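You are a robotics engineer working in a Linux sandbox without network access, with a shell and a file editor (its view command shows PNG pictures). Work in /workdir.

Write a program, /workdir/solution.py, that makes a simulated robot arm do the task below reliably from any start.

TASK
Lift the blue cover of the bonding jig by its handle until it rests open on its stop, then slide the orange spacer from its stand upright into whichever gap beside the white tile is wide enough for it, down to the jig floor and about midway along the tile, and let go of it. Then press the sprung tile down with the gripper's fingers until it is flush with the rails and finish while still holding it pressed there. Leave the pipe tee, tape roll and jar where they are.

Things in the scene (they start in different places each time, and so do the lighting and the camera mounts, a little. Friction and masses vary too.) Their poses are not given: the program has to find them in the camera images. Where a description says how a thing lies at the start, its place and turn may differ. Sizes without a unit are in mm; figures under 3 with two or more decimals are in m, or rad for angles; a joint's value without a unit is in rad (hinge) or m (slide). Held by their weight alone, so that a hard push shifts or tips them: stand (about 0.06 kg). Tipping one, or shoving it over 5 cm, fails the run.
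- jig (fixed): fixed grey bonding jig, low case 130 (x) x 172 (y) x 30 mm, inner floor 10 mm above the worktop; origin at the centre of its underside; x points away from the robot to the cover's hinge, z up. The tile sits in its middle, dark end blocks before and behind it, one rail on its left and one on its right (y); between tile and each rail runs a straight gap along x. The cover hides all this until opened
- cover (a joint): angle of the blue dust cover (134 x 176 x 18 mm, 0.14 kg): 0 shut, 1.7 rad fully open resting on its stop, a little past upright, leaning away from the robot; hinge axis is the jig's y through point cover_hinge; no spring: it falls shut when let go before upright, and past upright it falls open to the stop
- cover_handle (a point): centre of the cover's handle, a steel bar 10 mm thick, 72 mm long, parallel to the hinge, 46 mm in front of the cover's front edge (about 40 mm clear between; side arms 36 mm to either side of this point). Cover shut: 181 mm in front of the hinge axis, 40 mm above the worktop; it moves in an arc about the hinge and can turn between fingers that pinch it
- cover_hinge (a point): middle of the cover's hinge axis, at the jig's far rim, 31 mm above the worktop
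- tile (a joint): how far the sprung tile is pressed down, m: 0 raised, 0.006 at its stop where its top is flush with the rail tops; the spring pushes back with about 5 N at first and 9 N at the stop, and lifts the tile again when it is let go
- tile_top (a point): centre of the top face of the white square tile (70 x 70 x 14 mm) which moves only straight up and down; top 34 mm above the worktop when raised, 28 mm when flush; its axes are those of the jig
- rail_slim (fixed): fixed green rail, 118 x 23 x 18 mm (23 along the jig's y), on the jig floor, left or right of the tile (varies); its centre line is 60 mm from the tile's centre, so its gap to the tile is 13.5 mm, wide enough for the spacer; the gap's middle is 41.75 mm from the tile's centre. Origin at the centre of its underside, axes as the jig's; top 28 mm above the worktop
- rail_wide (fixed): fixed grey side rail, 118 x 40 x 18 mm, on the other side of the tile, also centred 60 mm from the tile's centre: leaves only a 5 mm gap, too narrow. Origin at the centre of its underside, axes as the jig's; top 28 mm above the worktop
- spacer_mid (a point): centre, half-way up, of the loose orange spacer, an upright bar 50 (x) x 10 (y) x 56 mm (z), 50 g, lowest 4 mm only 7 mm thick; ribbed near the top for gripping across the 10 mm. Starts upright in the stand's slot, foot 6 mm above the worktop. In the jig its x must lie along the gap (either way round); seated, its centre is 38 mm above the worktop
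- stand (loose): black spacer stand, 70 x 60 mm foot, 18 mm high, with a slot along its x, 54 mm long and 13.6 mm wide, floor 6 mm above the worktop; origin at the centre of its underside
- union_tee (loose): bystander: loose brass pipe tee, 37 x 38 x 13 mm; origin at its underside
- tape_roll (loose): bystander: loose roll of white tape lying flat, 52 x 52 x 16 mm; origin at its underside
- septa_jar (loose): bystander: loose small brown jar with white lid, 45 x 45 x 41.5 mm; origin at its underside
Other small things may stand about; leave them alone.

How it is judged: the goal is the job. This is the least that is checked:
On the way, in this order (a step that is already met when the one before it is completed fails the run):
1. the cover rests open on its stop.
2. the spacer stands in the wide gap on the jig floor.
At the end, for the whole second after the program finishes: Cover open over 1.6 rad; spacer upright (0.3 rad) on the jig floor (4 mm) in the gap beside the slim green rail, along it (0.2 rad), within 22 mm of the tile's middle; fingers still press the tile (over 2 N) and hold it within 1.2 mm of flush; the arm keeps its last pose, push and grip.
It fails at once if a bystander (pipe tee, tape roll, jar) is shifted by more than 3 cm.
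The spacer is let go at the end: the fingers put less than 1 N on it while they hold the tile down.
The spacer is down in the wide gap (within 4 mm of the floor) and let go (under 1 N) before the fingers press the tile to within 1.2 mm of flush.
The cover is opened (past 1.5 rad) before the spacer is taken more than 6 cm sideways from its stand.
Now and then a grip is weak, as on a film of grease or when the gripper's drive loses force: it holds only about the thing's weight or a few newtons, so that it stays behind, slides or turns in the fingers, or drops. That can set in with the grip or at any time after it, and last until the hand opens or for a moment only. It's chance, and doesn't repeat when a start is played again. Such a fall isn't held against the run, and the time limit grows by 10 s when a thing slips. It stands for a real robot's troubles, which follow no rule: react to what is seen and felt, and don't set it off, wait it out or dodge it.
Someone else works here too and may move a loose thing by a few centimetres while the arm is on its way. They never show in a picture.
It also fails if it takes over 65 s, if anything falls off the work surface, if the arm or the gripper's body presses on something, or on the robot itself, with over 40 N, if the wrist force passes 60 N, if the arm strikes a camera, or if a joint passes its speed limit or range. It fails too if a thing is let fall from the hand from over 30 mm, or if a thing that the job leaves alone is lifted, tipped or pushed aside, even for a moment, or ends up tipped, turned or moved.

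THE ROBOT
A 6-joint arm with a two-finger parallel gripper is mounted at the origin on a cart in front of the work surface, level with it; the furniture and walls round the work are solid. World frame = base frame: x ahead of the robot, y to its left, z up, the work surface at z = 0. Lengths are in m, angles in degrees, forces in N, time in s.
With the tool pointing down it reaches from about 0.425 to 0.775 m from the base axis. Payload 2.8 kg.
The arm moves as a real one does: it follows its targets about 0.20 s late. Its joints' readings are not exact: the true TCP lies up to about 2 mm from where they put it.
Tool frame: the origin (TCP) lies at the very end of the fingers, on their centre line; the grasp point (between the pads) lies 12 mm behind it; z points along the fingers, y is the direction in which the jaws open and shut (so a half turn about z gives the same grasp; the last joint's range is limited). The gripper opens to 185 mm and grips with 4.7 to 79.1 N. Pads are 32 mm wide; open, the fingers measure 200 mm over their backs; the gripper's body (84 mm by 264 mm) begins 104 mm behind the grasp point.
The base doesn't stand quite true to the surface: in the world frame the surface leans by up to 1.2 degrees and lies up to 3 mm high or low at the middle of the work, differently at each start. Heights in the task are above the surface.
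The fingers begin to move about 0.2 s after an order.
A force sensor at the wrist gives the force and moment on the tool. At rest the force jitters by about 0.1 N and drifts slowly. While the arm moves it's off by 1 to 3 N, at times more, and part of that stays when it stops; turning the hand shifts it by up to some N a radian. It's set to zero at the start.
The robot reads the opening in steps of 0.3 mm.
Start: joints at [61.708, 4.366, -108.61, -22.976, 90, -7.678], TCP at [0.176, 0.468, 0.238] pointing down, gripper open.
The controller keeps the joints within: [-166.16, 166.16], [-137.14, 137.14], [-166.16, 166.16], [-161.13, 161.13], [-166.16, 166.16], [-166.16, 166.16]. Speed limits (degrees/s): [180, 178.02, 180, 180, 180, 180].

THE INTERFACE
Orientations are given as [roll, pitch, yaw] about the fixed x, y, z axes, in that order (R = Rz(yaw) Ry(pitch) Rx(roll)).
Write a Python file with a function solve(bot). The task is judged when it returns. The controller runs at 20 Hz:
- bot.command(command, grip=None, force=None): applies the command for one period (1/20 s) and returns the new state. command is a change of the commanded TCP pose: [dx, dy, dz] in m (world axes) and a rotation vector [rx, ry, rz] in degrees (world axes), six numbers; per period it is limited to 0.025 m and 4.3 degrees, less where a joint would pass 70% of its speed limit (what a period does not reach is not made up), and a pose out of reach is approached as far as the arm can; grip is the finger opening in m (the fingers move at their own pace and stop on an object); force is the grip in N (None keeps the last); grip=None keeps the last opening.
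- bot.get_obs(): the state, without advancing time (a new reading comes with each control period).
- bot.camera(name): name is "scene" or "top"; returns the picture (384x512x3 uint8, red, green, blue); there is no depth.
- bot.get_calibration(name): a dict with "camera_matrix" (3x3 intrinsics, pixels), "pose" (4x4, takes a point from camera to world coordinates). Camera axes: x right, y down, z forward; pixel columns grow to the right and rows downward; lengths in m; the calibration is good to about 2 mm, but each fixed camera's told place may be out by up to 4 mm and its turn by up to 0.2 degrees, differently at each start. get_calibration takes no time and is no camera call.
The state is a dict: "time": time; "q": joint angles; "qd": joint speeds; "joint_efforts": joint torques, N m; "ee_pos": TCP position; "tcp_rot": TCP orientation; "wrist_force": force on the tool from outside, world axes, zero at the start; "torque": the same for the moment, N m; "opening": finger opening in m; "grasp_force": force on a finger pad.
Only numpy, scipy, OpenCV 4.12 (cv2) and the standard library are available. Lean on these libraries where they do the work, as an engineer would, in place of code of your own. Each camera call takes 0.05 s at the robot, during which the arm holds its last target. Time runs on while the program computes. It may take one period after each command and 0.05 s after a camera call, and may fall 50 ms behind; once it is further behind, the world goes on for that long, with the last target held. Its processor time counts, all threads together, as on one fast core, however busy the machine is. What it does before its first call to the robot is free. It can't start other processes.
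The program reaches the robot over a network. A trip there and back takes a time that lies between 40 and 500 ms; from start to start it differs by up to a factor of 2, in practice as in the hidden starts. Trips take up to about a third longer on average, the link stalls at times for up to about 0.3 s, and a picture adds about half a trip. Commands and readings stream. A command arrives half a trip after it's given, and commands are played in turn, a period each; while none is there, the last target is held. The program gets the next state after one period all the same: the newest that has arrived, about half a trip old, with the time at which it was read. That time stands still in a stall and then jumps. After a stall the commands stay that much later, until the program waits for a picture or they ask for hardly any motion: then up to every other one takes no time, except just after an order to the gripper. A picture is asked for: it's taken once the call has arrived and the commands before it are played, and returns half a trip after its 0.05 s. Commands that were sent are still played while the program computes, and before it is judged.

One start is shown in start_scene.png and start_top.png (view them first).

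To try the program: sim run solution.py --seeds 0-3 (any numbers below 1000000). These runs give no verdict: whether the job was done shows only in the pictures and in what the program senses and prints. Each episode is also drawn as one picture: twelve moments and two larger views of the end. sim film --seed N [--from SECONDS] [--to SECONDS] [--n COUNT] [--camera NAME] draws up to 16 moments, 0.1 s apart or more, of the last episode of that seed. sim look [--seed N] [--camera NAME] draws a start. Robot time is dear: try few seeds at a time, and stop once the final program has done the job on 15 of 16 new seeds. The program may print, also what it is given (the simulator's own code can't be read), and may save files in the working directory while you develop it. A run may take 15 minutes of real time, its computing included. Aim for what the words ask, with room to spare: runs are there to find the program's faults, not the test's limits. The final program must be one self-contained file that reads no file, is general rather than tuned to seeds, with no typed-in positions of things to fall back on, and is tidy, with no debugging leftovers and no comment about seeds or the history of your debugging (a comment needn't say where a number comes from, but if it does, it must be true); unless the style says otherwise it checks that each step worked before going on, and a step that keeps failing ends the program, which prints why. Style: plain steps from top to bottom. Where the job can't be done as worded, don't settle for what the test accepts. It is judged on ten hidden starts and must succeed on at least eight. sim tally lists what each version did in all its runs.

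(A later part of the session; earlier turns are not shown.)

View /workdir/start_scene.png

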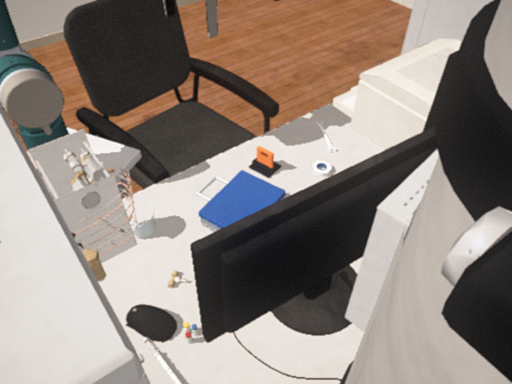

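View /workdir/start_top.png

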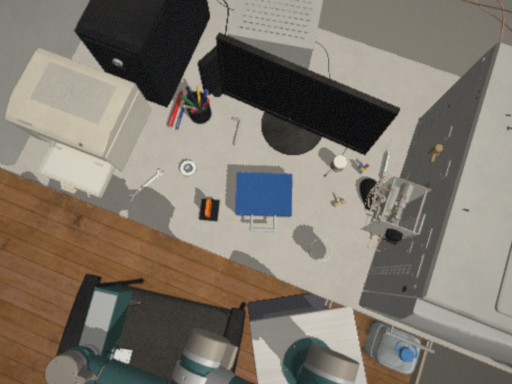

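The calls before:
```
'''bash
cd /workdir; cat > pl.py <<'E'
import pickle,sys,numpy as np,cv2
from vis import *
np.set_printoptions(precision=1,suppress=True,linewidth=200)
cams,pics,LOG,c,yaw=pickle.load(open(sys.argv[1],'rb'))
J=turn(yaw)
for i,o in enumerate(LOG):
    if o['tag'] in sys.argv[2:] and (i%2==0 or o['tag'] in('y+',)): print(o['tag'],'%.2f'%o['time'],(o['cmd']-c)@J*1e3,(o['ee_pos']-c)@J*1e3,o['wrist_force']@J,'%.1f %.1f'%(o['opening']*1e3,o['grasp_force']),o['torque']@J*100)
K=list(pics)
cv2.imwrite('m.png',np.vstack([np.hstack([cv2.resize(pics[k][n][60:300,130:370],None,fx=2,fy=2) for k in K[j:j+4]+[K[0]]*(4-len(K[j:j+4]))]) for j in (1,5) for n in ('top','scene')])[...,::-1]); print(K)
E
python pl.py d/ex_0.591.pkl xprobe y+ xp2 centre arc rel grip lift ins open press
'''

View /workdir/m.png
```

```text
xprobe 4.03 [-112.3    1.4   24. ] [-111.2    2.3   26.1] [-1.2  0.1  0.2] 35.9 0.0 [-1.1  3.7 -0.5]
xprobe 4.13 [-112.3    1.4   24. ] [-111.4    2.1   25.7] [-0.8 -0.3  0.2] 35.9 0.0 [-0.5  3.1 -0.5]
xprobe 4.23 [-112.3    1.4   24. ] [-111.7    2.    25.3] [-0.8 -0.   0.1] 35.9 0.0 [0.2 4.5 0.2]
xprobe 4.33 [-112.3    1.4   24. ] [-111.9    2.    25.1] [-1.1  0.1  0. ] 25.9 0.0 [-0.   4.3  0.1]
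xprobe 4.43 [-112.3    1.4   24. ] [-112.7    2.1   24.7] [-21.5  -3.6  10. ] 10.3 8.8 [-123.7  453.3    4.2]
xprobe 4.53 [-112.3    1.4   24. ] [-113.     2.1   24.5] [-10.2  -1.6  11.9] 10.0 8.0 [-41.3 223.3   0.1]
xprobe 4.63 [-112.3    1.4   24. ] [-113.     2.1   24.5] [-10.3  -1.6  12.2] 10.0 8.0 [-41.3 228.4  -1.2]
xprobe 4.73 [-112.3    1.4   24. ] [-113.1    2.1   24.5] [-10.2  -1.8  12.1] 10.0 8.0 [-39.9 228.1  -0.8]
xprobe 4.83 [-112.3    1.4   24. ] [-113.     2.    24.5] [-10.3  -1.8  12.2] 10.0 8.0 [-40.3 229.9   0.6]
xprobe 4.93 [-112.3    1.4   24. ] [-113.     2.1   24.5] [-10.3  -1.6  12.2] 10.0 8.0 [-42.1 228.8  -0.3]
xprobe 5.03 [-112.3    1.4   24. ] [-113.1    2.1   24.5] [-10.3  -1.7  12.2] 10.0 8.0 [-40.9 228.2   0.1]
xprobe 5.12 [-112.3    1.4   24. ] [-113.     2.1   24.5] [-10.4  -1.8  12.2] 10.0 8.0 [-40.6 229.    1.6]
xprobe 5.23 [-112.3    1.4   24. ] [-113.     2.1   24.5] [-10.2  -1.7  12.3] 10.0 8.0 [-40.8 229.   -0.5]
xprobe 5.33 [-112.3    1.4   24. ] [-113.     2.    24.4] [-1.   0.3  0.2] 20.0 0.0 [2.1 4.3 1.2]
xprobe 5.43 [-112.3    1.4   24. ] [-113.     2.    24.4] [-0.9  0.1  0. ] 28.7 0.0 [0.6 2.3 0.3]
xprobe 5.53 [-112.3    1.4   24. ] [-113.     2.    24.4] [-0.8 -0.1 -0. ] 30.0 0.0 [-0.1  2.3 -0.6]
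y+ 5.58 [-112.3    1.8   24. ] [-113.     2.    24.4] [-0.8 -0.   0.1] 30.0 0.0 [-0.6  3.1 -0.1]
y+ 5.63 [-112.3    2.2   24. ] [-113.     1.9   24.4] [-0.9  0.   0.2] 30.0 0.0 [-1.7  3.7  0.8]
y+ 5.68 [-112.3    2.6   24. ] [-113.1    2.    24.3] [-0.8  0.   0.2] 30.0 0.0 [-0.7  3.2  0.7]
y+ 5.73 [-112.3    3.    24. ] [-113.     2.    24.4] [-0.8 -0.   0.4] 30.0 0.0 [-1.3  2.7 -0.6]
y+ 5.78 [-112.3    3.4   24. ] [-113.     1.9   24.3] [-0.8 -0.2  0.2] 30.0 0.0 [-2.2  4.1  0.2]
y+ 5.83 [-112.3    3.8   24. ] [-113.     1.7   24.3] [-0.9  0.   0. ] 30.0 0.0 [0.7 2.4 1.1]
y+ 5.88 [-112.3    4.2   24. ] [-113.     1.7   24.2] [-0.8 -0.   0.2] 30.0 0.0 [-1.2  1.9  1.1]
y+ 5.93 [-112.3    4.6   24. ] [-113.     1.7   24.1] [-1.   0.2 -0.2] 30.0 0.0 [-0.7  5.5  0.1]
y+ 5.98 [-112.3    5.    24. ] [-112.6    1.8   24.3] [-1.   0.1  0.1] 30.0 0.0 [0.2 3.9 1.4]
y+ 6.03 [-112.3    5.4   24. ] [-112.     2.    24.6] [-0.9  0.1  0.1] 30.0 0.0 [-0.8  3.1 -0.1]
y+ 6.08 [-112.3    5.8   24. ] [-111.4    2.3   24.9] [-0.8  0.2 -0.1] 30.0 0.0 [-2.2  2.3  0.3]
y+ 6.13 [-112.3    6.2   24. ] [-111.1    2.9   25.1] [-1.  -0.2 -0. ] 30.0 0.0 [-1.8  2.8  0.4]
y+ 6.18 [-112.3    6.6   24. ] [-110.9    3.6   25.3] [-0.8  0.   0.5] 30.0 0.0 [ 0.2  1.6 -0.4]
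y+ 6.23 [-112.3    7.    24. ] [-111.1    4.2   25.2] [-1.  -0.2  0.1] 30.0 0.0 [-1.1  2.9  0.3]
y+ 6.28 [-112.3    7.4   24. ] [-111.3    4.8   25.1] [-1.3 -0.1 -0.1] 30.0 0.0 [-1.8  3.5  0.4]
y+ 6.33 [-112.3    7.8   24. ] [-111.6    5.3   25. ] [-1.  -0.1  0.1] 30.0 0.0 [-0.8  3.6  0.2]
y+ 6.38 [-112.3    8.2   24. ] [-111.7    5.9   25. ] [-0.9 -0.   0. ] 30.0 0.0 [-0.2  4.2  0.8]
y+ 6.43 [-112.3    8.6   24. ] [-111.8    6.4   24.9] [-1.1 -0.1  0. ] 30.0 0.0 [-1.5  3.2  0.9]
y+ 6.48 [-112.3    9.    24. ] [-111.9    6.9   24.9] [-1.1 -0.1  0.1] 30.0 0.0 [-0.8  2.7  0.7]
y+ 6.53 [-112.3    9.4   24. ] [-112.     7.4   24.9] [-1.1 -0.3  0.1] 30.0 0.0 [-1.   3.4  1. ]
y+ 6.58 [-112.3    9.8   24. ] [-112.1    7.9   24.8] [-1.  -0.1  0.1] 30.0 0.0 [-0.   3.   0.6]
y+ 6.63 [-112.3   10.2   24. ] [-112.1    8.3   24.8] [-1.1  0.   0.1] 30.0 0.0 [-1.2  3.4  0.8]
y+ 6.68 [-112.3   10.6   24. ] [-112.1    8.7   24.8] [-0.7 -0.   0.1] 30.0 0.0 [ 0.1  2.8 -0.4]
y+ 6.73 [-112.3   11.    24. ] [-112.1    9.1   24.8] [-0.9 -0.1  0.1] 30.0 0.0 [-1.2  3.1 -0.3]
y+ 6.78 [-112.3   11.4   24. ] [-112.1    9.5   24.8] [-1.1 -0.   0. ] 30.0 0.0 [-0.2  3.7  0.6]
y+ 6.83 [-112.3   11.8   24. ] [-112.1    9.9   24.8] [-1.1 -0.   0.1] 30.0 0.0 [-1.1  3.9  0.7]
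y+ 6.88 [-112.3   12.2   24. ] [-112.1   10.3   24.8] [-1.   0.   0.1] 30.0 0.0 [-0.9  2.8  0.2]
y+ 6.93 [-112.3   12.6   24. ] [-112.1   10.7   24.8] [-1.   0.1  0.2] 30.0 0.0 [-1.5  3.9 -0.2]
y+ 6.97 [-112.3   13.    24. ] [-112.2   11.    24.8] [-1.  -0.   0.1] 30.0 0.0 [-0.1  3.5  0.3]
y+ 7.03 [-112.3   13.4   24. ] [-112.2   11.5   24.8] [-0.8 -0.3 -0. ] 30.0 0.0 [-0.9  2.3  0.3]
y+ 7.08 [-112.3   13.8   24. ] [-112.2   11.9   24.8] [-0.9 -0.  -0. ] 30.0 0.0 [0.2 3.6 0.6]
y+ 7.13 [-112.3   14.2   24. ] [-112.2   12.3   24.8] [-1.2 -0.   0.2] 30.0 0.0 [-0.5  3.5  1.2]
y+ 7.18 [-112.3   14.6   24. ] [-112.2   12.7   24.8] [-1.1  0.1  0.2] 30.0 0.0 [-0.6  4.3  0.4]
y+ 7.23 [-112.3   15.    24. ] [-112.2   13.1   24.8] [-0.9  0.2 -0. ] 30.0 0.0 [-1.4  3.9  0. ]
y+ 7.28 [-112.3   15.4   24. ] [-112.2   13.5   24.8] [-0.8  0.  -0. ] 30.0 0.0 [-1.2  3.7 -0.2]
y+ 7.33 [-112.3   15.8   24. ] [-112.2   13.9   24.8] [-0.9 -0.1 -0.1] 30.0 0.0 [-2.2  2.4  0.8]
y+ 7.38 [-112.3   16.2   24. ] [-112.2   14.3   24.8] [-0.8 -0.2  0.1] 30.0 0.0 [-1.7  3.   0.3]
y+ 7.43 [-112.3   16.6   24. ] [-112.2   14.7   24.8] [-0.9 -0.1  0. ] 30.0 0.0 [-2.4  3.8  1.8]
y+ 7.48 [-112.3   17.    24. ] [-112.2   15.1   24.8] [-0.8  0.  -0.1] 30.0 0.0 [-1.3  2.   0.8]
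y+ 7.53 [-112.3   17.4   24. ] [-112.2   15.4   24.8] [-0.8  0.1 -0. ] 30.0 0.0 [-0.1  2.2 -0.8]
y+ 7.58 [-112.3   17.8   24. ] [-112.2   15.9   24.7] [-0.7  0.  -0. ] 30.0 0.0 [-1.   4.2  0.5]
y+ 7.63 [-112.3   18.2   24. ] [-112.1   16.1   24.7] [-1.  -1.1  0.2] 30.0 0.6 [-25.4   5.3  -2.3]
y+ 7.68 [-112.3   18.6   24. ] [-112.1   16.3   24.7] [-1.3 -2.2  0.6] 30.0 1.1 [-51.2  10.2  -3. ]
y+ 7.73 [-112.3   19.    24. ] [-112.1   16.4   24.6] [-1.5 -3.3  1.2] 30.0 1.7 [-78.3  16.7  -5.2]
y+ 7.78 [-112.3   19.4   24. ] [-112.    16.6   24.6] [-1.8 -4.6  1.4] 30.0 2.4 [-110.2   25.1   -7.2]
y+ 7.83 [-112.3   18.2   24. ] [-112.    16.7   24.6] [-2.4 -6.3  2.4] 30.0 3.2 [-144.    34.3   -9.3]
y+ 7.88 [-112.3   14.9   24. ] [-112.    16.8   24.5] [-2.8 -7.6  3.1] 30.0 3.7 [-170.2   44.1  -11.9]
y+ 7.93 [-112.3   10.4   24. ] [-111.9   16.9   24.5] [-3.3 -8.4  3.7] 30.0 4.3 [-195.3   54.1  -11.1]
y+ 7.98 [-112.3    5.9   24. ] [-111.9   17.    24.4] [-3.8 -9.4  4.1] 30.0 4.7 [-212.5   65.1  -13.4]
y+ 8.03 [-112.3    2.6   24. ] [-111.9   17.    24.5] [-4.  -9.4  4.3] 30.0 4.7 [-211.5   66.2  -12.8]
y+ 8.08 [-112.3    1.4   24. ] [-111.9   16.9   24.4] [-4.3 -8.6  4.3] 30.0 4.6 [-201.8   72.5  -12. ]
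y+ 8.13 [-112.3    1.4   24. ] [-111.7   16.3   24.3] [-3.  -2.7  2.8] 30.0 1.6 [-65.7  47.2  -3. ]
y+ 8.18 [-112.3    1.4   24. ] [-111.6   14.7   24. ] [-0.8  0.9  0.5] 30.0 0.0 [8.  0.3 0.5]
y+ 8.23 [-112.3    1.4   24. ] [-111.9   12.    23.5] [-0.8  0.3  0.4] 30.0 0.0 [0.6 1.9 1. ]
y+ 8.28 [-112.3    1.4   24. ] [-112.5    9.    23.1] [-0.8 -0.2 -0.4] 30.0 0.0 [-2.5  4.7  0.4]
y+ 8.33 [-112.3    1.4   24. ] [-112.9    6.5   23. ] [-0.9 -1.1  0.1] 30.0 0.0 [-5.6  5.1  0.2]
y+ 8.38 [-112.3    1.4   24. ] [-112.9    4.8   23.3] [-1.3 -0.4  0.1] 30.0 0.0 [-3.9  4.4 -0.3]
y+ 8.43 [-112.3    1.4   24. ] [-112.7    3.8   23.7] [-1.2 -0.5  0.1] 30.0 0.0 [-3.3  3.3  0.6]
y+ 8.48 [-112.3    1.4   24. ] [-112.5    3.2   24. ] [-0.9 -0.2  0.2] 30.0 0.0 [-2.2  2.9  0.6]
xp2 11.83 [-115.3    0.7   24. ] [-111.5   -0.8   25.9] [-1.   0.1 -0. ] 30.0 0.0 [3.2 2.9 0.9]
xp2 11.93 [-118.3   -0.    24. ] [-112.     0.7   25.3] [-0.4  0.   0. ] 30.0 0.0 [-0.2  2.4  1.5]
xp2 12.03 [-118.3   -0.    24. ] [-112.5    1.4   25.2] [-1.  -0.3 -0.3] 30.0 0.0 [-1.7  4.7  0.6]
xp2 12.13 [-118.3   -0.    24. ] [-114.4    1.3   24.3] [-0.7  0.  -0.1] 30.0 0.0 [-0.   1.3  0.4]
xp2 12.23 [-118.3   -0.    24. ] [-117.3    0.5   23. ] [-1.2  0.  -0.2] 30.0 0.0 [-1.6  6.3 -0.4]
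xp2 12.33 [-118.3   -0.    24. ] [-118.2    0.3   23.2] [-1.   0.2  0.2] 30.0 0.0 [-1.3  4.5 -1. ]
xp2 12.43 [-118.3   -0.    24. ] [-118.2    0.4   23.9] [-1.1  0.1  0.2] 30.0 0.0 [-0.   3.   0.4]
xp2 12.53 [-118.3   -0.    24. ] [-118.1    0.5   24.4] [-0.9  0.3  0.2] 30.0 0.0 [-1.2  3.2 -0.7]
xp2 12.63 [-118.3   -0.    24. ] [-118.1    0.5   24.6] [-0.2  1.2 -1.2] 19.7 1.6 [ 11.6 -44.9  -0.9]
xp2 12.73 [-118.3   -0.    24. ] [-116.     0.4   26.3] [15.1  2.1 -1.6] 15.9 8.0 [  50.8 -370.     2.2]
xp2 12.83 [-118.3   -0.    24. ] [-115.9    0.4   26.4] [15.1  1.8 -1.6] 15.9 8.0 [  38.7 -367.8    1.2]
xp2 12.93 [-118.3   -0.    24. ] [-116.     0.4   26.4] [15.   1.9 -1.7] 15.9 8.0 [  38.9 -368.2    1. ]
xp2 13.03 [-118.3   -0.    24. ] [-115.9    0.4   26.4] [15.1  1.8 -1.6] 15.9 8.0 [  39.6 -368.     0.5]
xp2 13.13 [-118.3   -0.    24. ] [-116.     0.4   26.4] [15.1  1.8 -1.5] 15.9 8.0 [  39.  -368.5    1. ]
xp2 13.23 [-118.3   -0.    24. ] [-116.     0.4   26.4] [15.2  1.8 -1.7] 15.9 8.0 [  39.4 -368.5    0.8]
centre 13.33 [-114.3    0.    24. ] [-116.     0.4   26.4] [15.1  1.8 -1.7] 15.9 8.0 [  39.  -368.9    0.9]
centre 13.43 [-113.   -0.   24.] [-115.9    0.4   26.4] [15.   1.8 -1.6] 15.9 8.0 [  38.7 -367.3    0.1]
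centre 13.53 [-113.   -0.   24.] [-114.     0.4   27.4] [27.7  3.2 -4. ] 11.9 14.9 [  48.2 -678.     1.6]
centre 13.63 [-113.   -0.   24.] [-112.8    0.5   27.8] [10.  -3.4 -1.4] 9.7 15.0 [ -70.7 -249.6   -1.5]
centre 13.73 [-113.   -0.   24.] [-112.8    0.5   27.6] [ 7.2 -4.  -0.9] 9.7 15.0 [ -89.2 -183.8   -2.7]
centre 13.83 [-113.   -0.   24.] [-112.8    0.5   27.5] [ 5.9 -4.4 -0.9] 9.7 15.0 [ -94.7 -160.1   -1.3]
centre 13.93 [-113.   -0.   24.] [-112.8    0.5   27.5] [ 5.6 -4.3 -0.7] 9.7 15.0 [ -98.2 -150.7   -2.2]
arc 14.03 [-113.    -0.    24.1] [-112.8    0.5   27.5] [ 5.4 -4.4 -0.8] 9.7 15.0 [ -99.2 -147.8   -1.3]
arc 14.13 [-112.9   -0.    25. ] [-112.8    0.5   27.4] [ 5.5 -4.4 -0.9] 9.7 15.0 [ -97.7 -146.8   -1.9]
arc 14.23 [-112.7    0.    26.9] [-112.8    0.5   27.5] [ 5.4 -4.5 -0.7] 9.7 15.0 [ -98.8 -146.2   -3.4]
arc 14.33 [-112.4    0.    29.6] [-112.8    0.5   27.5] [ 5.4 -4.4 -0.8] 9.7 15.0 [ -98.1 -146.9   -3.2]
arc 14.43 [-112.    -0.    33.2] [-112.8    0.5   27.5] [ 5.5 -4.6 -1. ] 9.7 15.0 [ -99.5 -145.6   -1.9]
arc 14.53 [-111.3   -0.    37.6] [-112.6    0.5   28.2] [-2.4 -5.7 -0.6] 9.7 15.0 [-134.    45.9   -2.4]
arc 14.63 [-110.4    0.    42.9] [-112.4    0.4   30.4] [ 0.6 -3.  -1.7] 9.7 15.0 [-64.2 -17.1  -1.8]
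arc 14.73 [-109.1    0.    48.9] [-111.9    0.3   34.1] [-0.3 -0.6 -1.6] 9.7 15.0 [-11.    9.8  -1.2]
arc 14.83 [-107.4   -0.    55.6] [-111.2    0.3   38.6] [-1.6 -0.2 -1.8] 9.7 15.0 [-6.5 30.5 -2.2]
arc 14.93 [-105.3   -0.    63. ] [-110.3    0.3   43.9] [-1.8 -0.6 -1.8] 9.7 15.0 [-15.9  44.3  -3.4]
arc 15.03 [-102.6    0.    70.9] [-109.     0.2   50. ] [-2.6 -1.5 -1.5] 9.7 15.0 [-32.3  63.9  -4.5]
arc 15.13 [-99.4   0.   79.3] [-107.4    0.1   56.6] [-4.7 -2.2 -0.9] 9.7 15.0 [-54.3  98.5  -6.7]
arc 15.23 [-95.4  -0.   88.1] [-105.3    0.1   63.8] [-5.7 -3.  -0.7] 9.7 15.0 [-78.7 145.  -11.2]
arc 15.33 [-90.8  -0.   97.2] [-102.8    0.    71.5] [-8.2 -3.8 -0.1] 9.7 15.0 [-95.8 186.3 -13.8]
arc 15.43 [-85.5  -0.  106.4] [-99.9  -0.1  79.6] [-10.4  -5.2   1.9] 9.7 15.0 [-122.   254.5  -20.3]
arc 15.53 [-79.4  -0.  115.6] [-96.3  -0.2  88.1] [-15.   -6.8   4.1] 9.7 15.0 [-154.7  344.1  -28.1]
arc 15.63 [-72.6  -0.  124.8] [-92.2  -0.2  96.7] [-20.7  -8.6   8.2] 9.7 15.0 [-201.4  472.1  -40.6]
arc 15.73 [-65.   -0.  133.7] [-87.7  -0.4 105.4] [-19.6  -7.4   9.3] 9.7 15.0 [-182.5  450.5  -41.6]
arc 15.83 [-56.8   0.  142.3] [-82.9  -0.5 113.6] [-15.3  -4.1   7.2] 9.7 15.0 [-105.9  350.2  -29.3]
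arc 15.93 [-48.   -0.  150.5] [-77.2  -0.5 122.1] [-34.7 -10.4  20.9] 9.7 15.0 [-244.2  711.9  -61.1]
arc 16.03 [-38.7   0.  158.2] [-69.2  -0.4 131.8] [-28.5 -10.1  21. ] 9.7 15.2 [-225.   565.1  -70.5]
arc 16.13 [-28.9   0.  165.3] [-59.9  -0.3 141.7] [-18.  -10.4  13.8] 9.7 15.0 [-234.3  346.1  -86.3]
arc 16.23 [-18.9  -0.  171.7] [-50.6  -0.3 151.2] [-1.8 -9.4 -1.4] 9.7 15.0 [-205.3   92.9  -79.9]
arc 16.33 [ -8.6   0.  177.4] [-41.1  -0.3 159.5] [-2.3 -9.4  0.1] 9.7 15.0 [-210.2  104.4  -90.8]
arc 16.43 [  1.8   0.  182.4] [-31.4  -0.2 166.8] [ -3.5 -10.5   1. ] 9.7 15.0 [-205.4  109.2  -96.4]
arc 16.53 [ 12.1   0.  186.7] [-21.3  -0.1 173.3] [-3.1 -8.8  1.2] 9.7 15.0 [-197.2  107.5  -99.2]
arc 16.63 [ 22.3   0.  190.2] [-11.   -0.  179.2] [-2.3 -8.7  0.5] 9.7 15.0 [-189.4  105.7 -103.8]
arc 16.73 [ 32.2   0.  193.1] [ -0.7   0.  184.3] [-2.2 -8.1  0.7] 9.7 15.0 [-182.1  103.9 -106.6]
arc 16.83 [ 41.7  -0.  195.3] [  9.6   0.1 188.6] [-1.9 -8.2  0.4] 9.7 15.0 [-174.9  104.4 -106.8]
arc 16.93 [ 50.8   0.  197. ] [ 19.7   0.2 192.2] [-1.2 -8.7  0.1] 9.7 15.0 [-168.4  105.7 -110.9]
arc 17.03 [ 59.2  -0.  198.2] [ 29.6   0.3 195.2] [-1.9 -8.3  1. ] 9.7 15.0 [-160.3  106.2 -112.2]
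arc 17.13 [ 67.    0.  198.9] [ 39.1   0.3 197.6] [-1.6 -7.7  0.9] 9.7 15.0 [-154.5  107.1 -113.3]
arc 17.23 [ 74.   -0.  199.3] [ 48.1   0.4 199.3] [-1.2 -8.1  0. ] 9.7 15.0 [-148.5  108.1 -114.7]
arc 17.32 [ 80.3   0.  199.5] [ 55.8   0.5 200.5] [-1.8 -7.5 -0.1] 9.7 15.0 [-143.3  108.3 -116.3]
arc 17.43 [ 85.8  -0.  199.5] [ 64.2   0.5 201.4] [-1.5 -7.7 -0.7] 9.7 15.0 [-138.2  110.2 -115.9]
arc 17.53 [ 90.4  -0.  199.3] [ 71.3   0.6 201.9] [-1.1 -6.9 -1. ] 9.7 15.0 [-134.1  110.6 -116. ]
arc 17.63 [ 94.1   0.  199.1] [ 77.5   0.6 202.1] [-1.2 -6.6 -0.5] 9.7 15.0 [-130.7  110.8 -116. ]
arc 17.73 [ 96.9  -0.  198.9] [ 83.    0.7 202.2] [-1.5 -6.9 -0.2] 9.7 15.0 [-127.1  112.  -116.7]
arc 17.83 [ 98.7   0.  198.8] [ 87.6   0.7 202. ] [-1.1 -6.7 -0. ] 9.7 15.0 [-123.4  112.1 -116.5]
arc 17.93 [ 99.7   0.  198.7] [ 91.2   0.7 201.9] [-1.1 -6.7  0.2] 9.7 15.0 [-120.4  111.5 -116.3]
arc 18.02 [ 99.8   0.  198.7] [ 93.9   0.7 201.7] [-1.1 -6.9 -0.1] 9.7 15.0 [-120.5  111.5 -117.5]
arc 18.13 [ 99.8   0.  198.7] [ 95.9   0.7 201.6] [-1.2 -6.8 -0.1] 9.7 15.0 [-118.3  112.  -116.4]
arc 18.23 [ 99.8   0.  198.7] [ 96.9   0.8 201.5] [-1.2 -7.2 -0.4] 9.7 15.0 [-117.1  116.1 -118.4]
arc 18.33 [ 99.8   0.  198.7] [ 97.3   0.8 201.4] [-0.8 -7.  -0.4] 9.7 15.0 [-118.2  120.2 -116.7]
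rel 18.87 [ 99.8   0.  198.7] [ 97.5   0.8 201.4] [-1.1 -7.1 -0.6] 9.7 15.0 [-121.8  124.7 -120.1]
rel 18.97 [ 99.8   0.  198.7] [ 97.5   0.7 201.4] [-1.3 -7.  -0.6] 9.7 15.0 [-122.1  123.7 -120.8]
rel 19.07 [ 99.8   0.  198.7] [ 97.5   0.8 201.4] [-1.1 -7.1 -0.7] 9.7 15.0 [-122.   123.9 -120.3]
rel 19.17 [ 99.8   0.  198.7] [ 97.5   1.2 201.5] [-0.9  1.1 -0.3] 12.8 0.0 [ 6.5 96.7  8.7]
rel 19.27 [ 99.8   0.  198.7] [ 98.1   1.6 201.8] [-0.7  0.3 -0.3] 28.7 0.0 [ 2.  93.5  3.4]
rel 19.37 [ 99.8   0.  198.7] [ 98.6   2.  201.2] [-0.6 -0.1 -0.6] 45.6 0.0 [-1.7 94.5  1.6]
rel 19.47 [ 99.8   0.  198.7] [ 99.    1.9 200.5] [-0.7 -0.  -0.5] 49.6 0.0 [-2.1 93.8  1.2]
rel 19.57 [ 99.8   0.  198.7] [ 99.4   1.3 200.1] [-0.3 -0.  -0.3] 49.9 0.0 [-0.7 94.   1.6]
grip 25.72 [-105.   136.7   40. ] [-105.2  137.    41.4] [ 3.7 -1.6  1.5] 49.9 0.0 [-23.2  16.7  -6.7]
grip 25.82 [-105.   136.7   40. ] [-104.9  137.2   41.4] [ 3.9 -1.8  1.6] 49.9 0.0 [-24.1  16.5  -6.8]
grip 25.93 [-105.   136.7   40. ] [-104.9  137.3   41.4] [ 4.  -1.8  1.8] 49.9 0.0 [-23.9  16.9  -5.8]
grip 26.02 [-105.   136.7   40. ] [-104.9  137.2   41.1] [ 3.8 -1.7  1.7] 46.8 0.0 [-25.   18.   -6.6]
grip 26.12 [-105.   136.7   40. ] [-104.9  137.2   41. ] [ 4.1 -1.8  1.7] 31.2 0.0 [-23.5  17.8  -6.5]
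grip 26.23 [-105.   136.7   40. ] [-105.   137.2   40.9] [ 4.  -1.7  1.7] 12.8 0.0 [-23.3  16.7  -5.4]
grip 26.32 [-105.   136.7   40. ] [-104.9  137.2   40.9] [ 3.6 -1.8  2.2] 10.0 15.0 [-21.3  22.4  -5.4]
grip 26.43 [-105.   136.7   40. ] [-104.9  137.1   40.8] [ 3.6 -1.9  2.4] 10.0 15.0 [-23.4  23.9  -4.4]
grip 26.52 [-105.   136.7   40. ] [-105.   137.2   40.8] [ 3.4 -1.9  2.9] 10.0 15.0 [-22.2  25.   -5.2]
grip 26.62 [-105.   136.7   40. ] [-104.9  137.1   40.8] [ 3.8 -1.7  2.9] 10.0 15.0 [-11.1  21.5  -3.8]
lift 27.35 [-105.   136.7   40.6] [-104.9  137.1   40.8] [ 3.4 -1.9  4.2] 10.0 15.0 [-13.1  21.9  -3.4]
lift 27.45 [-105.   136.7   45.1] [-104.9  137.1   40.8] [ 3.2 -1.9  4.4] 10.0 15.0 [-13.2  22.5  -3.6]
lift 27.55 [-105.   136.7   53.3] [-104.9  137.1   40.8] [ 3.1 -1.7  4.4] 10.0 15.0 [-9.5 24.4 -2.3]
lift 27.65 [-105.   136.7   64.1] [-105.1  136.7   40.9] [ 4.  -2.   0.3] 10.0 15.0 [-26.6  22.8  -6. ]
lift 27.75 [-105.   136.7   75.9] [-105.5  136.4   44.8] [ 3.8 -1.9  0.3] 10.0 15.0 [-28.3  22.7  -5.4]
lift 27.85 [-105.   136.7   86.7] [-105.4  136.5   53.9] [ 3.6 -2.   0.6] 10.0 15.0 [-26.5  20.4  -6. ]
lift 27.95 [-105.   136.7   94.9] [-105.5  136.4   64.8] [ 4.1 -2.2  1.1] 10.0 15.0 [-25.6  20.2  -6.6]
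lift 28.05 [-105.   136.7   99.4] [-106.4  135.8   74.9] [ 3.9 -1.8  1.2] 10.0 15.0 [-26.7  20.8  -5.4]
lift 28.15 [-105.   136.7  100. ] [-106.5  135.7   85. ] [ 4.5 -1.5  0.3] 10.0 15.0 [-25.5  18.4  -6.2]
lift 28.25 [-105.   136.7  100. ] [-106.   136.1   93.2] [ 3.8 -2.   1. ] 10.0 15.0 [-23.9  19.1  -5.9]
lift 28.35 [-105.   136.7  100. ] [-105.3  136.6   98. ] [ 4.  -1.6  1.3] 10.0 15.0 [-23.7  17.1  -7.4]
lift 28.45 [-105.   136.7  100. ] [-105.2  136.6   99.3] [ 3.9 -1.7  0.9] 10.0 15.0 [-23.5  18.9  -4.7]
ins 30.07 [-0.  41.8 98.9] [ -0.1  42.5 100.9] [ 5.3 -4.2  1. ] 10.0 15.0 [-14.   20.7 -10.3]
ins 30.15 [-0.  41.8 91.4] [  0.   42.4 100.8] [ 5.2 -4.4  1.1] 10.0 15.0 [-14.2  20.4  -9.4]
ins 30.15 [-0.  41.8 82.1] [  0.   42.4 100.8] [ 5.2 -4.4  1.1] 10.0 15.0 [-14.2  20.4  -9.4]
ins 30.38 [-0.  41.8 78. ] [-0.4 42.  97.7] [ 5.5 -4.1  0.4] 10.0 15.0 [-14.6  21.7  -9.4]
ins 30.48 [-0.  41.8 78. ] [ 0.2 42.3 96.8] [ 5.1 -4.4  0.8] 10.0 15.0 [-14.7  21.5  -9.9]
ins 30.57 [-0.  41.8 78. ] [ 1.8 43.  95.4] [ 5.4 -4.9  1.6] 10.0 15.0 [-13.6  18.8  -9.9]
ins 30.68 [-0.  41.8 78. ] [ 2.1 43.1 89.1] [ 5.3 -4.5  1.4] 10.0 15.0 [-12.7  19.2  -8.9]
ins 30.77 [-0.  41.8 76.5] [ 0.7 42.4 82.2] [ 4.7 -4.1  0.1] 10.0 15.0 [-15.9  24.1  -8.9]
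ins 30.88 [-0.  41.8 75. ] [ 0.2 42.2 79.2] [ 5.2 -4.4  0.7] 10.0 15.0 [-14.6  22.7  -8.9]
ins 30.98 [-0.  41.8 73.5] [ 0.5 42.4 78.9] [ 5.1 -4.5  1.3] 10.0 15.0 [-13.3  20.4  -9.9]
ins 31.07 [-0.  41.8 72. ] [ 0.5 42.4 77.9] [ 5.2 -4.5  1.1] 10.0 15.0 [-14.9  21.2  -9.5]
ins 31.18 [-0.  41.8 70.5] [ 0.4 42.3 76.2] [ 5.3 -4.1  1. ] 10.0 15.0 [-14.2  20.  -10.2]
ins 31.27 [-0.  41.8 69. ] [ 0.2 42.3 74.5] [ 5.4 -4.   0.6] 10.0 15.0 [-15.2  21.4  -8.8]
ins 31.38 [-0.  41.8 67.5] [ 0.2 42.2 72.9] [ 5.2 -4.4  0.8] 10.0 15.0 [-15.1  21.5  -9.5]
ins 31.48 [-0.  41.8 66. ] [ 0.2 42.2 71.4] [ 5.2 -4.2  1.2] 10.0 15.0 [-13.3  21.   -9.3]
ins 31.57 [-0.  41.8 64.5] [ 0.2 42.2 69.9] [ 5.2 -4.5  1.1] 10.0 15.0 [-14.1  20.4  -9.4]
ins 31.68 [-0.  41.8 63. ] [ 0.1 42.2 68.3] [ 5.4 -4.2  1. ] 10.0 15.0 [-13.9  21.1  -9.6]
ins 31.77 [-0.  41.8 61.5] [ 0.1 42.2 66.9] [ 5.4 -4.2  1.1] 10.0 15.0 [-13.8  20.3 -10.3]
ins 31.88 [-0.  41.8 60. ] [ 0.1 42.2 65.3] [ 5.3 -4.2  1.1] 10.0 15.0 [-13.9  20.5 -10. ]
ins 31.98 [-0.  41.8 58.5] [ 0.1 42.2 63.8] [ 5.1 -4.4  1. ] 10.0 15.0 [-14.   20.5  -9.1]
ins 32.08 [-0.  41.8 57. ] [ 0.1 42.2 62.3] [ 5.4 -4.2  1.2] 10.0 15.0 [-14.6  20.4  -8.9]
ins 32.17 [-0.  41.8 55.5] [ 0.1 42.2 60.8] [ 5.2 -4.3  1.3] 10.0 15.0 [-13.6  21.3  -9.7]
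ins 32.27 [-0.  41.8 54. ] [ 0.1 42.2 59.4] [ 5.2 -4.4  0.8] 10.0 15.0 [-14.5  20.5  -9.7]
ins 32.38 [-0.  41.8 52.5] [ 0.2 42.2 57.9] [ 5.2 -4.3  1.1] 10.0 15.0 [-13.9  21.2  -9.7]
ins 32.48 [-0.  41.8 51. ] [ 0.1 42.2 56.3] [ 5.3 -4.2  1.3] 10.0 15.0 [-13.3  21.1  -8.8]
ins 32.58 [-0.  41.8 49.5] [ 0.2 42.2 54.9] [ 5.3 -4.4  1.2] 10.0 15.0 [-13.4  20.8  -8.9]
ins 32.67 [-0.  41.8 48. ] [ 0.1 42.2 53.4] [ 5.3 -4.5  1.1] 10.0 15.0 [-13.8  19.8  -9.9]
ins 32.77 [-0.  41.8 46.5] [ 0.1 42.2 51.8] [ 5.4 -4.3  1.5] 10.0 15.0 [-14.8  20.9 -10.3]
ins 32.88 [-0.  41.8 45. ] [ 0.1 42.2 50.3] [ 5.3 -4.5  0.9] 10.0 15.0 [-14.2  20.8  -9.4]
ins 32.98 [-0.  41.8 43.5] [ 0.1 42.2 48.9] [ 5.3 -4.3  1.2] 10.0 15.0 [-13.1  21.7  -9.5]
ins 33.08 [-0.  41.8 42. ] [ 0.1 42.2 47.4] [ 5.5 -4.2  1.1] 10.0 15.0 [-14.8  20.5  -9.8]
ins 33.17 [-0.  41.8 40.5] [ 0.1 42.2 45.8] [ 5.7 -4.2  1.2] 10.0 15.0 [-14.4  20.1  -9. ]
ins 33.27 [-0.  41.8 39. ] [ 0.1 42.2 44.3] [ 5.8 -4.   1.1] 10.0 15.0 [-13.4  20.4  -9.3]
ins 33.38 [-0.  41.8 37.5] [ 0.6 42.3 43.5] [ 3.5 -4.7  9.2] 10.0 15.0 [-24.7  35.6 -11.1]
ins 33.48 [ 0.3 42.  40.5] [ 1.3 42.5 43.4] [ 2.2 -5.  15.7] 10.0 15.0 [-36.9  33.2 -14.4]
ins 33.58 [ 0.6 42.3 43.5] [ 2.  42.7 43.3] [-0.5 -6.  22.7] 10.0 15.0 [-59.3  38.3 -20.6]
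ins 33.67 [ 0.6 42.3 43.5] [ 2.2 42.7 43.3] [ 0.3 -5.7 23.1] 10.0 15.0 [-50.4  19.5 -19.8]
ins 33.77 [ 0.6 42.3 43.5] [ 2.  42.6 43.3] [ 8.4 -3.5 14.3] 10.0 15.0 [  13.9 -133.8   -3.9]
ins 33.88 [ 0.6 42.3 43.5] [ 1.4 42.4 43.3] [ 7.7 -3.8 10.6] 10.0 15.0 [   5.5 -108.6   -4.4]
ins 33.98 [ 0.6 42.3 43.5] [ 1.1 42.3 43.3] [ 7.3 -4.   9.5] 10.0 15.0 [  2.2 -99.6  -5.6]
open 34.08 [ 0.6 42.3 43.5] [ 1.  42.2 43.3] [ 7.3 -3.8  9.4] 10.0 15.0 [  1.3 -99.2  -6.4]
open 34.17 [ 0.6 42.3 43.5] [ 0.9 42.2 43.3] [ 7.3 -3.8  9.6] 10.0 15.0 [  2.3 -99.7  -5.4]
open 34.27 [ 0.6 42.3 43.5] [ 0.9 42.2 43.3] [ 7.5 -3.9  9.4] 10.0 15.0 [  0.1 -99.6  -5.3]
open 34.38 [ 0.6 42.3 43.5] [-0.1 41.8 41.9] [ 5.2 -4.3  1.1] 18.7 0.0 [-13.4  20.9  -8.5]
open 34.48 [ 0.6 42.3 43.5] [-0.4 41.6 41.6] [ 5.4 -3.5  2.4] 28.4 0.4 [ 5.  11.  -4.9]
open 34.58 [ 0.6 42.3 43.5] [-0.5 41.6 42. ] [ 5.3 -4.5  1.6] 30.0 0.0 [-13.5  17.5  -9.1]
open 34.67 [ 0.6 42.3 43.5] [-0.4 41.6 42.6] [ 5.3 -4.2  1.8] 30.0 0.0 [-13.9  17.8  -9. ]
open 35.22 [ 0.6 42.3 48.3] [ 0.8 42.3 44.2] [ 5.2 -4.3  1.4] 30.0 0.0 [-13.9  18.   -9.1]
open 35.32 [ 0.6 42.3 60.8] [ 0.8 42.4 44.3] [ 5.3 -4.3  1.3] 30.0 0.0 [-14.4  17.7  -8.2]
open 35.42 [ 0.6 42.3 76.2] [ 0.4 42.3 45.2] [ 5.2 -4.6  0.6] 30.0 0.0 [-14.3  18.8  -9.5]
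open 35.52 [ 0.6 42.3 88.7] [ 0.  42.1 51.1] [ 5.2 -4.5  0.5] 30.0 0.0 [-15.9  20.8  -9.6]
open 35.62 [ 0.6 42.3 93.5] [ 0.6 42.3 63.3] [ 5.1 -4.2  1.4] 30.0 0.0 [-14.6  16.   -8.8]
open 35.72 [ 0.5 37.4 93.1] [ 1.3 42.7 77.6] [ 5.1 -3.9  1.7] 30.0 0.0 [-13.8  16.4  -9.3]
open 35.82 [ 0.3 24.8 92.1] [ 1.9 42.9 88.8] [ 5.5 -4.   2.2] 30.0 0.0 [-15.2  15.  -10. ]
open 35.92 [ 0.1 10.6 90.9] [ 2.1 42.7 94. ] [ 4.6 -3.6  1.7] 30.0 0.0 [-7.2 24.2 -8.5]
open 36.02 [ 0.   1.3 90.1] [ 2.2 36.7 94.5] [ 5.5 -3.7  1.5] 19.7 0.0 [-5.9 17.8 -6.9]
open 36.54 [ 0.   0.  89.5] [ 0.3  0.9 90.7] [ 5.2 -4.3  1.4] 0.3 0.0 [-15.3  16.7  -9.7]
open 36.64 [ 0.   0.  85.7] [ 0.1  0.8 90.7] [ 5.3 -4.3  1.4] 0.3 0.0 [-13.3  17.6  -8.9]
open 36.74 [ 0.   0.  78.7] [ 0.2  0.8 90.9] [ 5.1 -4.2  1.3] 0.3 0.0 [-13.5  17.7  -9.6]
open 36.84 [ 0.   0.  69.9] [ 1.   1.  91.8] [ 5.3 -4.5  2.5] 0.3 0.0 [-13.4  15.2  -9.9]
open 36.94 [ 0.   0.  60.5] [ 1.4  1.1 88.5] [ 5.6 -4.2  2.4] 0.3 0.0 [-14.6  14.6 -10. ]
open 37.04 [ 0.   0.  52.4] [ 0.9  0.9 80.2] [ 5.7 -5.1  1.8] 0.3 0.0 [-13.7  17.8 -10. ]
open 37.14 [ 0.   0.  46.9] [ 0.4  0.6 70.4] [ 5.  -4.5  1.7] 0.3 0.0 [-14.5  17.9  -8.6]
open 37.24 [ 0.  0. 45.] [ 0.   0.4 61. ] [ 4.9 -4.6  1.4] 0.3 0.0 [-14.7  18.2  -9.7]
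open 37.34 [ 0.  0. 45.] [-0.2  0.3 53.3] [ 5.5 -4.   1.6] 0.3 0.0 [-14.4  17.9  -9.9]
open 37.44 [ 0.  0. 45.] [-0.3  0.3 48.4] [ 5.3 -4.5  0.9] 0.3 0.0 [-13.8  18.9  -8.6]
open 37.54 [ 0.  0. 45.] [-0.1  0.4 46.6] [ 5.4 -4.6  1.2] 0.3 0.0 [-13.5  17.8  -8.8]
press 37.64 [ 0.   0.  44.2] [ 0.2  0.5 46.4] [ 5.3 -4.5  1.5] 0.3 0.0 [-14.9  17.   -9.5]
press 37.74 [ 0.   0.  43.4] [ 0.3  0.5 46.4] [ 5.2 -4.5  1.7] 0.3 0.0 [-15.5  16.1 -10.9]
press 37.84 [ 0.   0.  42.6] [ 0.4  0.5 46. ] [ 5.3 -4.3  1.8] 0.3 0.0 [-15.5  16.4  -9.9]
press 37.94 [ 0.   0.  41.8] [ 0.3  0.5 45.2] [ 5.3 -4.3  1.9] 0.3 0.0 [-15.2  17.  -10. ]
press 38.04 [ 0.  0. 41.] [ 0.2  0.5 44.3] [ 5.1 -4.2  1.7] 0.3 0.0 [-14.9  17.6  -8. ]
press 38.14 [ 0.   0.  40.2] [ 0.2  0.5 43.4] [ 5.1 -4.4  1.6] 0.3 0.0 [-14.7  17.7  -8.7]
press 38.24 [ 0.   0.  39.4] [ 0.2  0.5 42.5] [ 5.5 -4.7  1.8] 0.3 0.0 [-14.5  16.7  -9.3]
press 38.34 [ 0.   0.  38.6] [ 0.1  0.4 41.7] [ 5.5 -4.4  1.8] 0.3 0.0 [-14.8  16.5 -10.5]
press 38.44 [ 0.   0.  37.8] [ 0.3  0.5 41.2] [ 2.6 -5.3  5.8] 0.3 2.0 [-37.7  69.6 -13.7]
press 38.54 [ 0.  0. 37.] [ 0.3  0.5 40.5] [ 2.4 -5.2  6.1] 0.3 2.2 [-33.4  68.9 -13.6]
press 38.64 [ 0.   0.  36.2] [ 0.3  0.5 39.7] [ 2.3 -4.8  6.5] 0.3 2.5 [-29.7  62.5 -11.3]
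press 38.74 [ 0.   0.  35.4] [ 0.3  0.5 38.8] [ 2.4 -4.7  7.2] 0.3 2.8 [-25.5  60.3 -12.2]
press 38.84 [ 0.   0.  34.6] [ 0.3  0.5 38.1] [ 2.1 -4.9  7.7] 0.3 3.1 [-25.   64.1 -10.9]
press 38.94 [ 0.   0.  33.8] [ 0.2  0.5 37.3] [ 2.1 -4.5  8. ] 0.3 3.3 [-25.1  68.7 -10.9]
press 39.04 [ 0.  0. 33.] [ 0.3  0.5 36.6] [ 1.6 -4.5  8.6] 0.3 3.6 [-22.6  72.3 -11. ]
press 39.14 [ 0.   0.  32.2] [ 0.2  0.5 35.8] [ 1.3 -4.4  9.3] 0.3 3.8 [-21.4  74.9  -9. ]
press 39.24 [ 0.   0.  31.4] [ 0.3  0.5 35.2] [-1.6 -5.3 13.9] 0.3 6.0 [-40.7 124.2 -13.9]
press 39.34 [ 0.  0. 31.] [ 0.5  0.6 35. ] [-12.2  -8.8  23.9] 0.6 11.1 [-125.7  335.3  -31.6]
press 39.44 [ 0.  0. 31.] [ 0.7  0.7 34.9] [-22.3 -12.2  34.2] 0.6 16.3 [-206.5  533.5  -48.7]
press 39.54 [ 0.  0. 31.] [ 0.7  0.7 34.7] [-27.1 -13.8  40.5] 0.6 19.4 [-243.1  618.4  -55.9]
press 39.64 [ 0.  0. 31.] [ 0.8  0.7 34.8] [-29.2 -14.1  42.7] 0.6 20.5 [-258.4  659.1  -59.4]
press 39.74 [ 0.  0. 31.] [ 0.7  0.7 34.7] [-29.9 -14.4  43.4] 0.6 20.9 [-264.   672.3  -60.5]
press 39.84 [ 0.  0. 31.] [ 0.8  0.7 34.7] [-30.2 -14.5  43.6] 0.6 21.0 [-266.1  676.6  -62.7]
press 39.94 [ 0.  0. 31.] [ 0.8  0.7 34.8] [-30.3 -14.5  43.7] 0.6 21.0 [-266.2  679.3  -60.4]
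press 40.04 [ 0.  0. 31.] [ 0.8  0.7 34.8] [-30.4 -14.6  43.9] 0.6 21.0 [-266.5  678.9  -61. ]
press 40.14 [ 0.  0. 31.] [ 0.8  0.7 34.7] [-30.3 -14.6  43.8] 0.6 21.1 [-266.3  679.2  -60.2]
press 40.24 [ 0.  0. 31.] [ 0.8  0.7 34.7] [-30.4 -14.5  43.8] 0.6 21.1 [-266.9  680.6  -61.2]
['start', 'top', 'look', 'hover', 'grip', 'over', 'in', 'tile', 'press']
```

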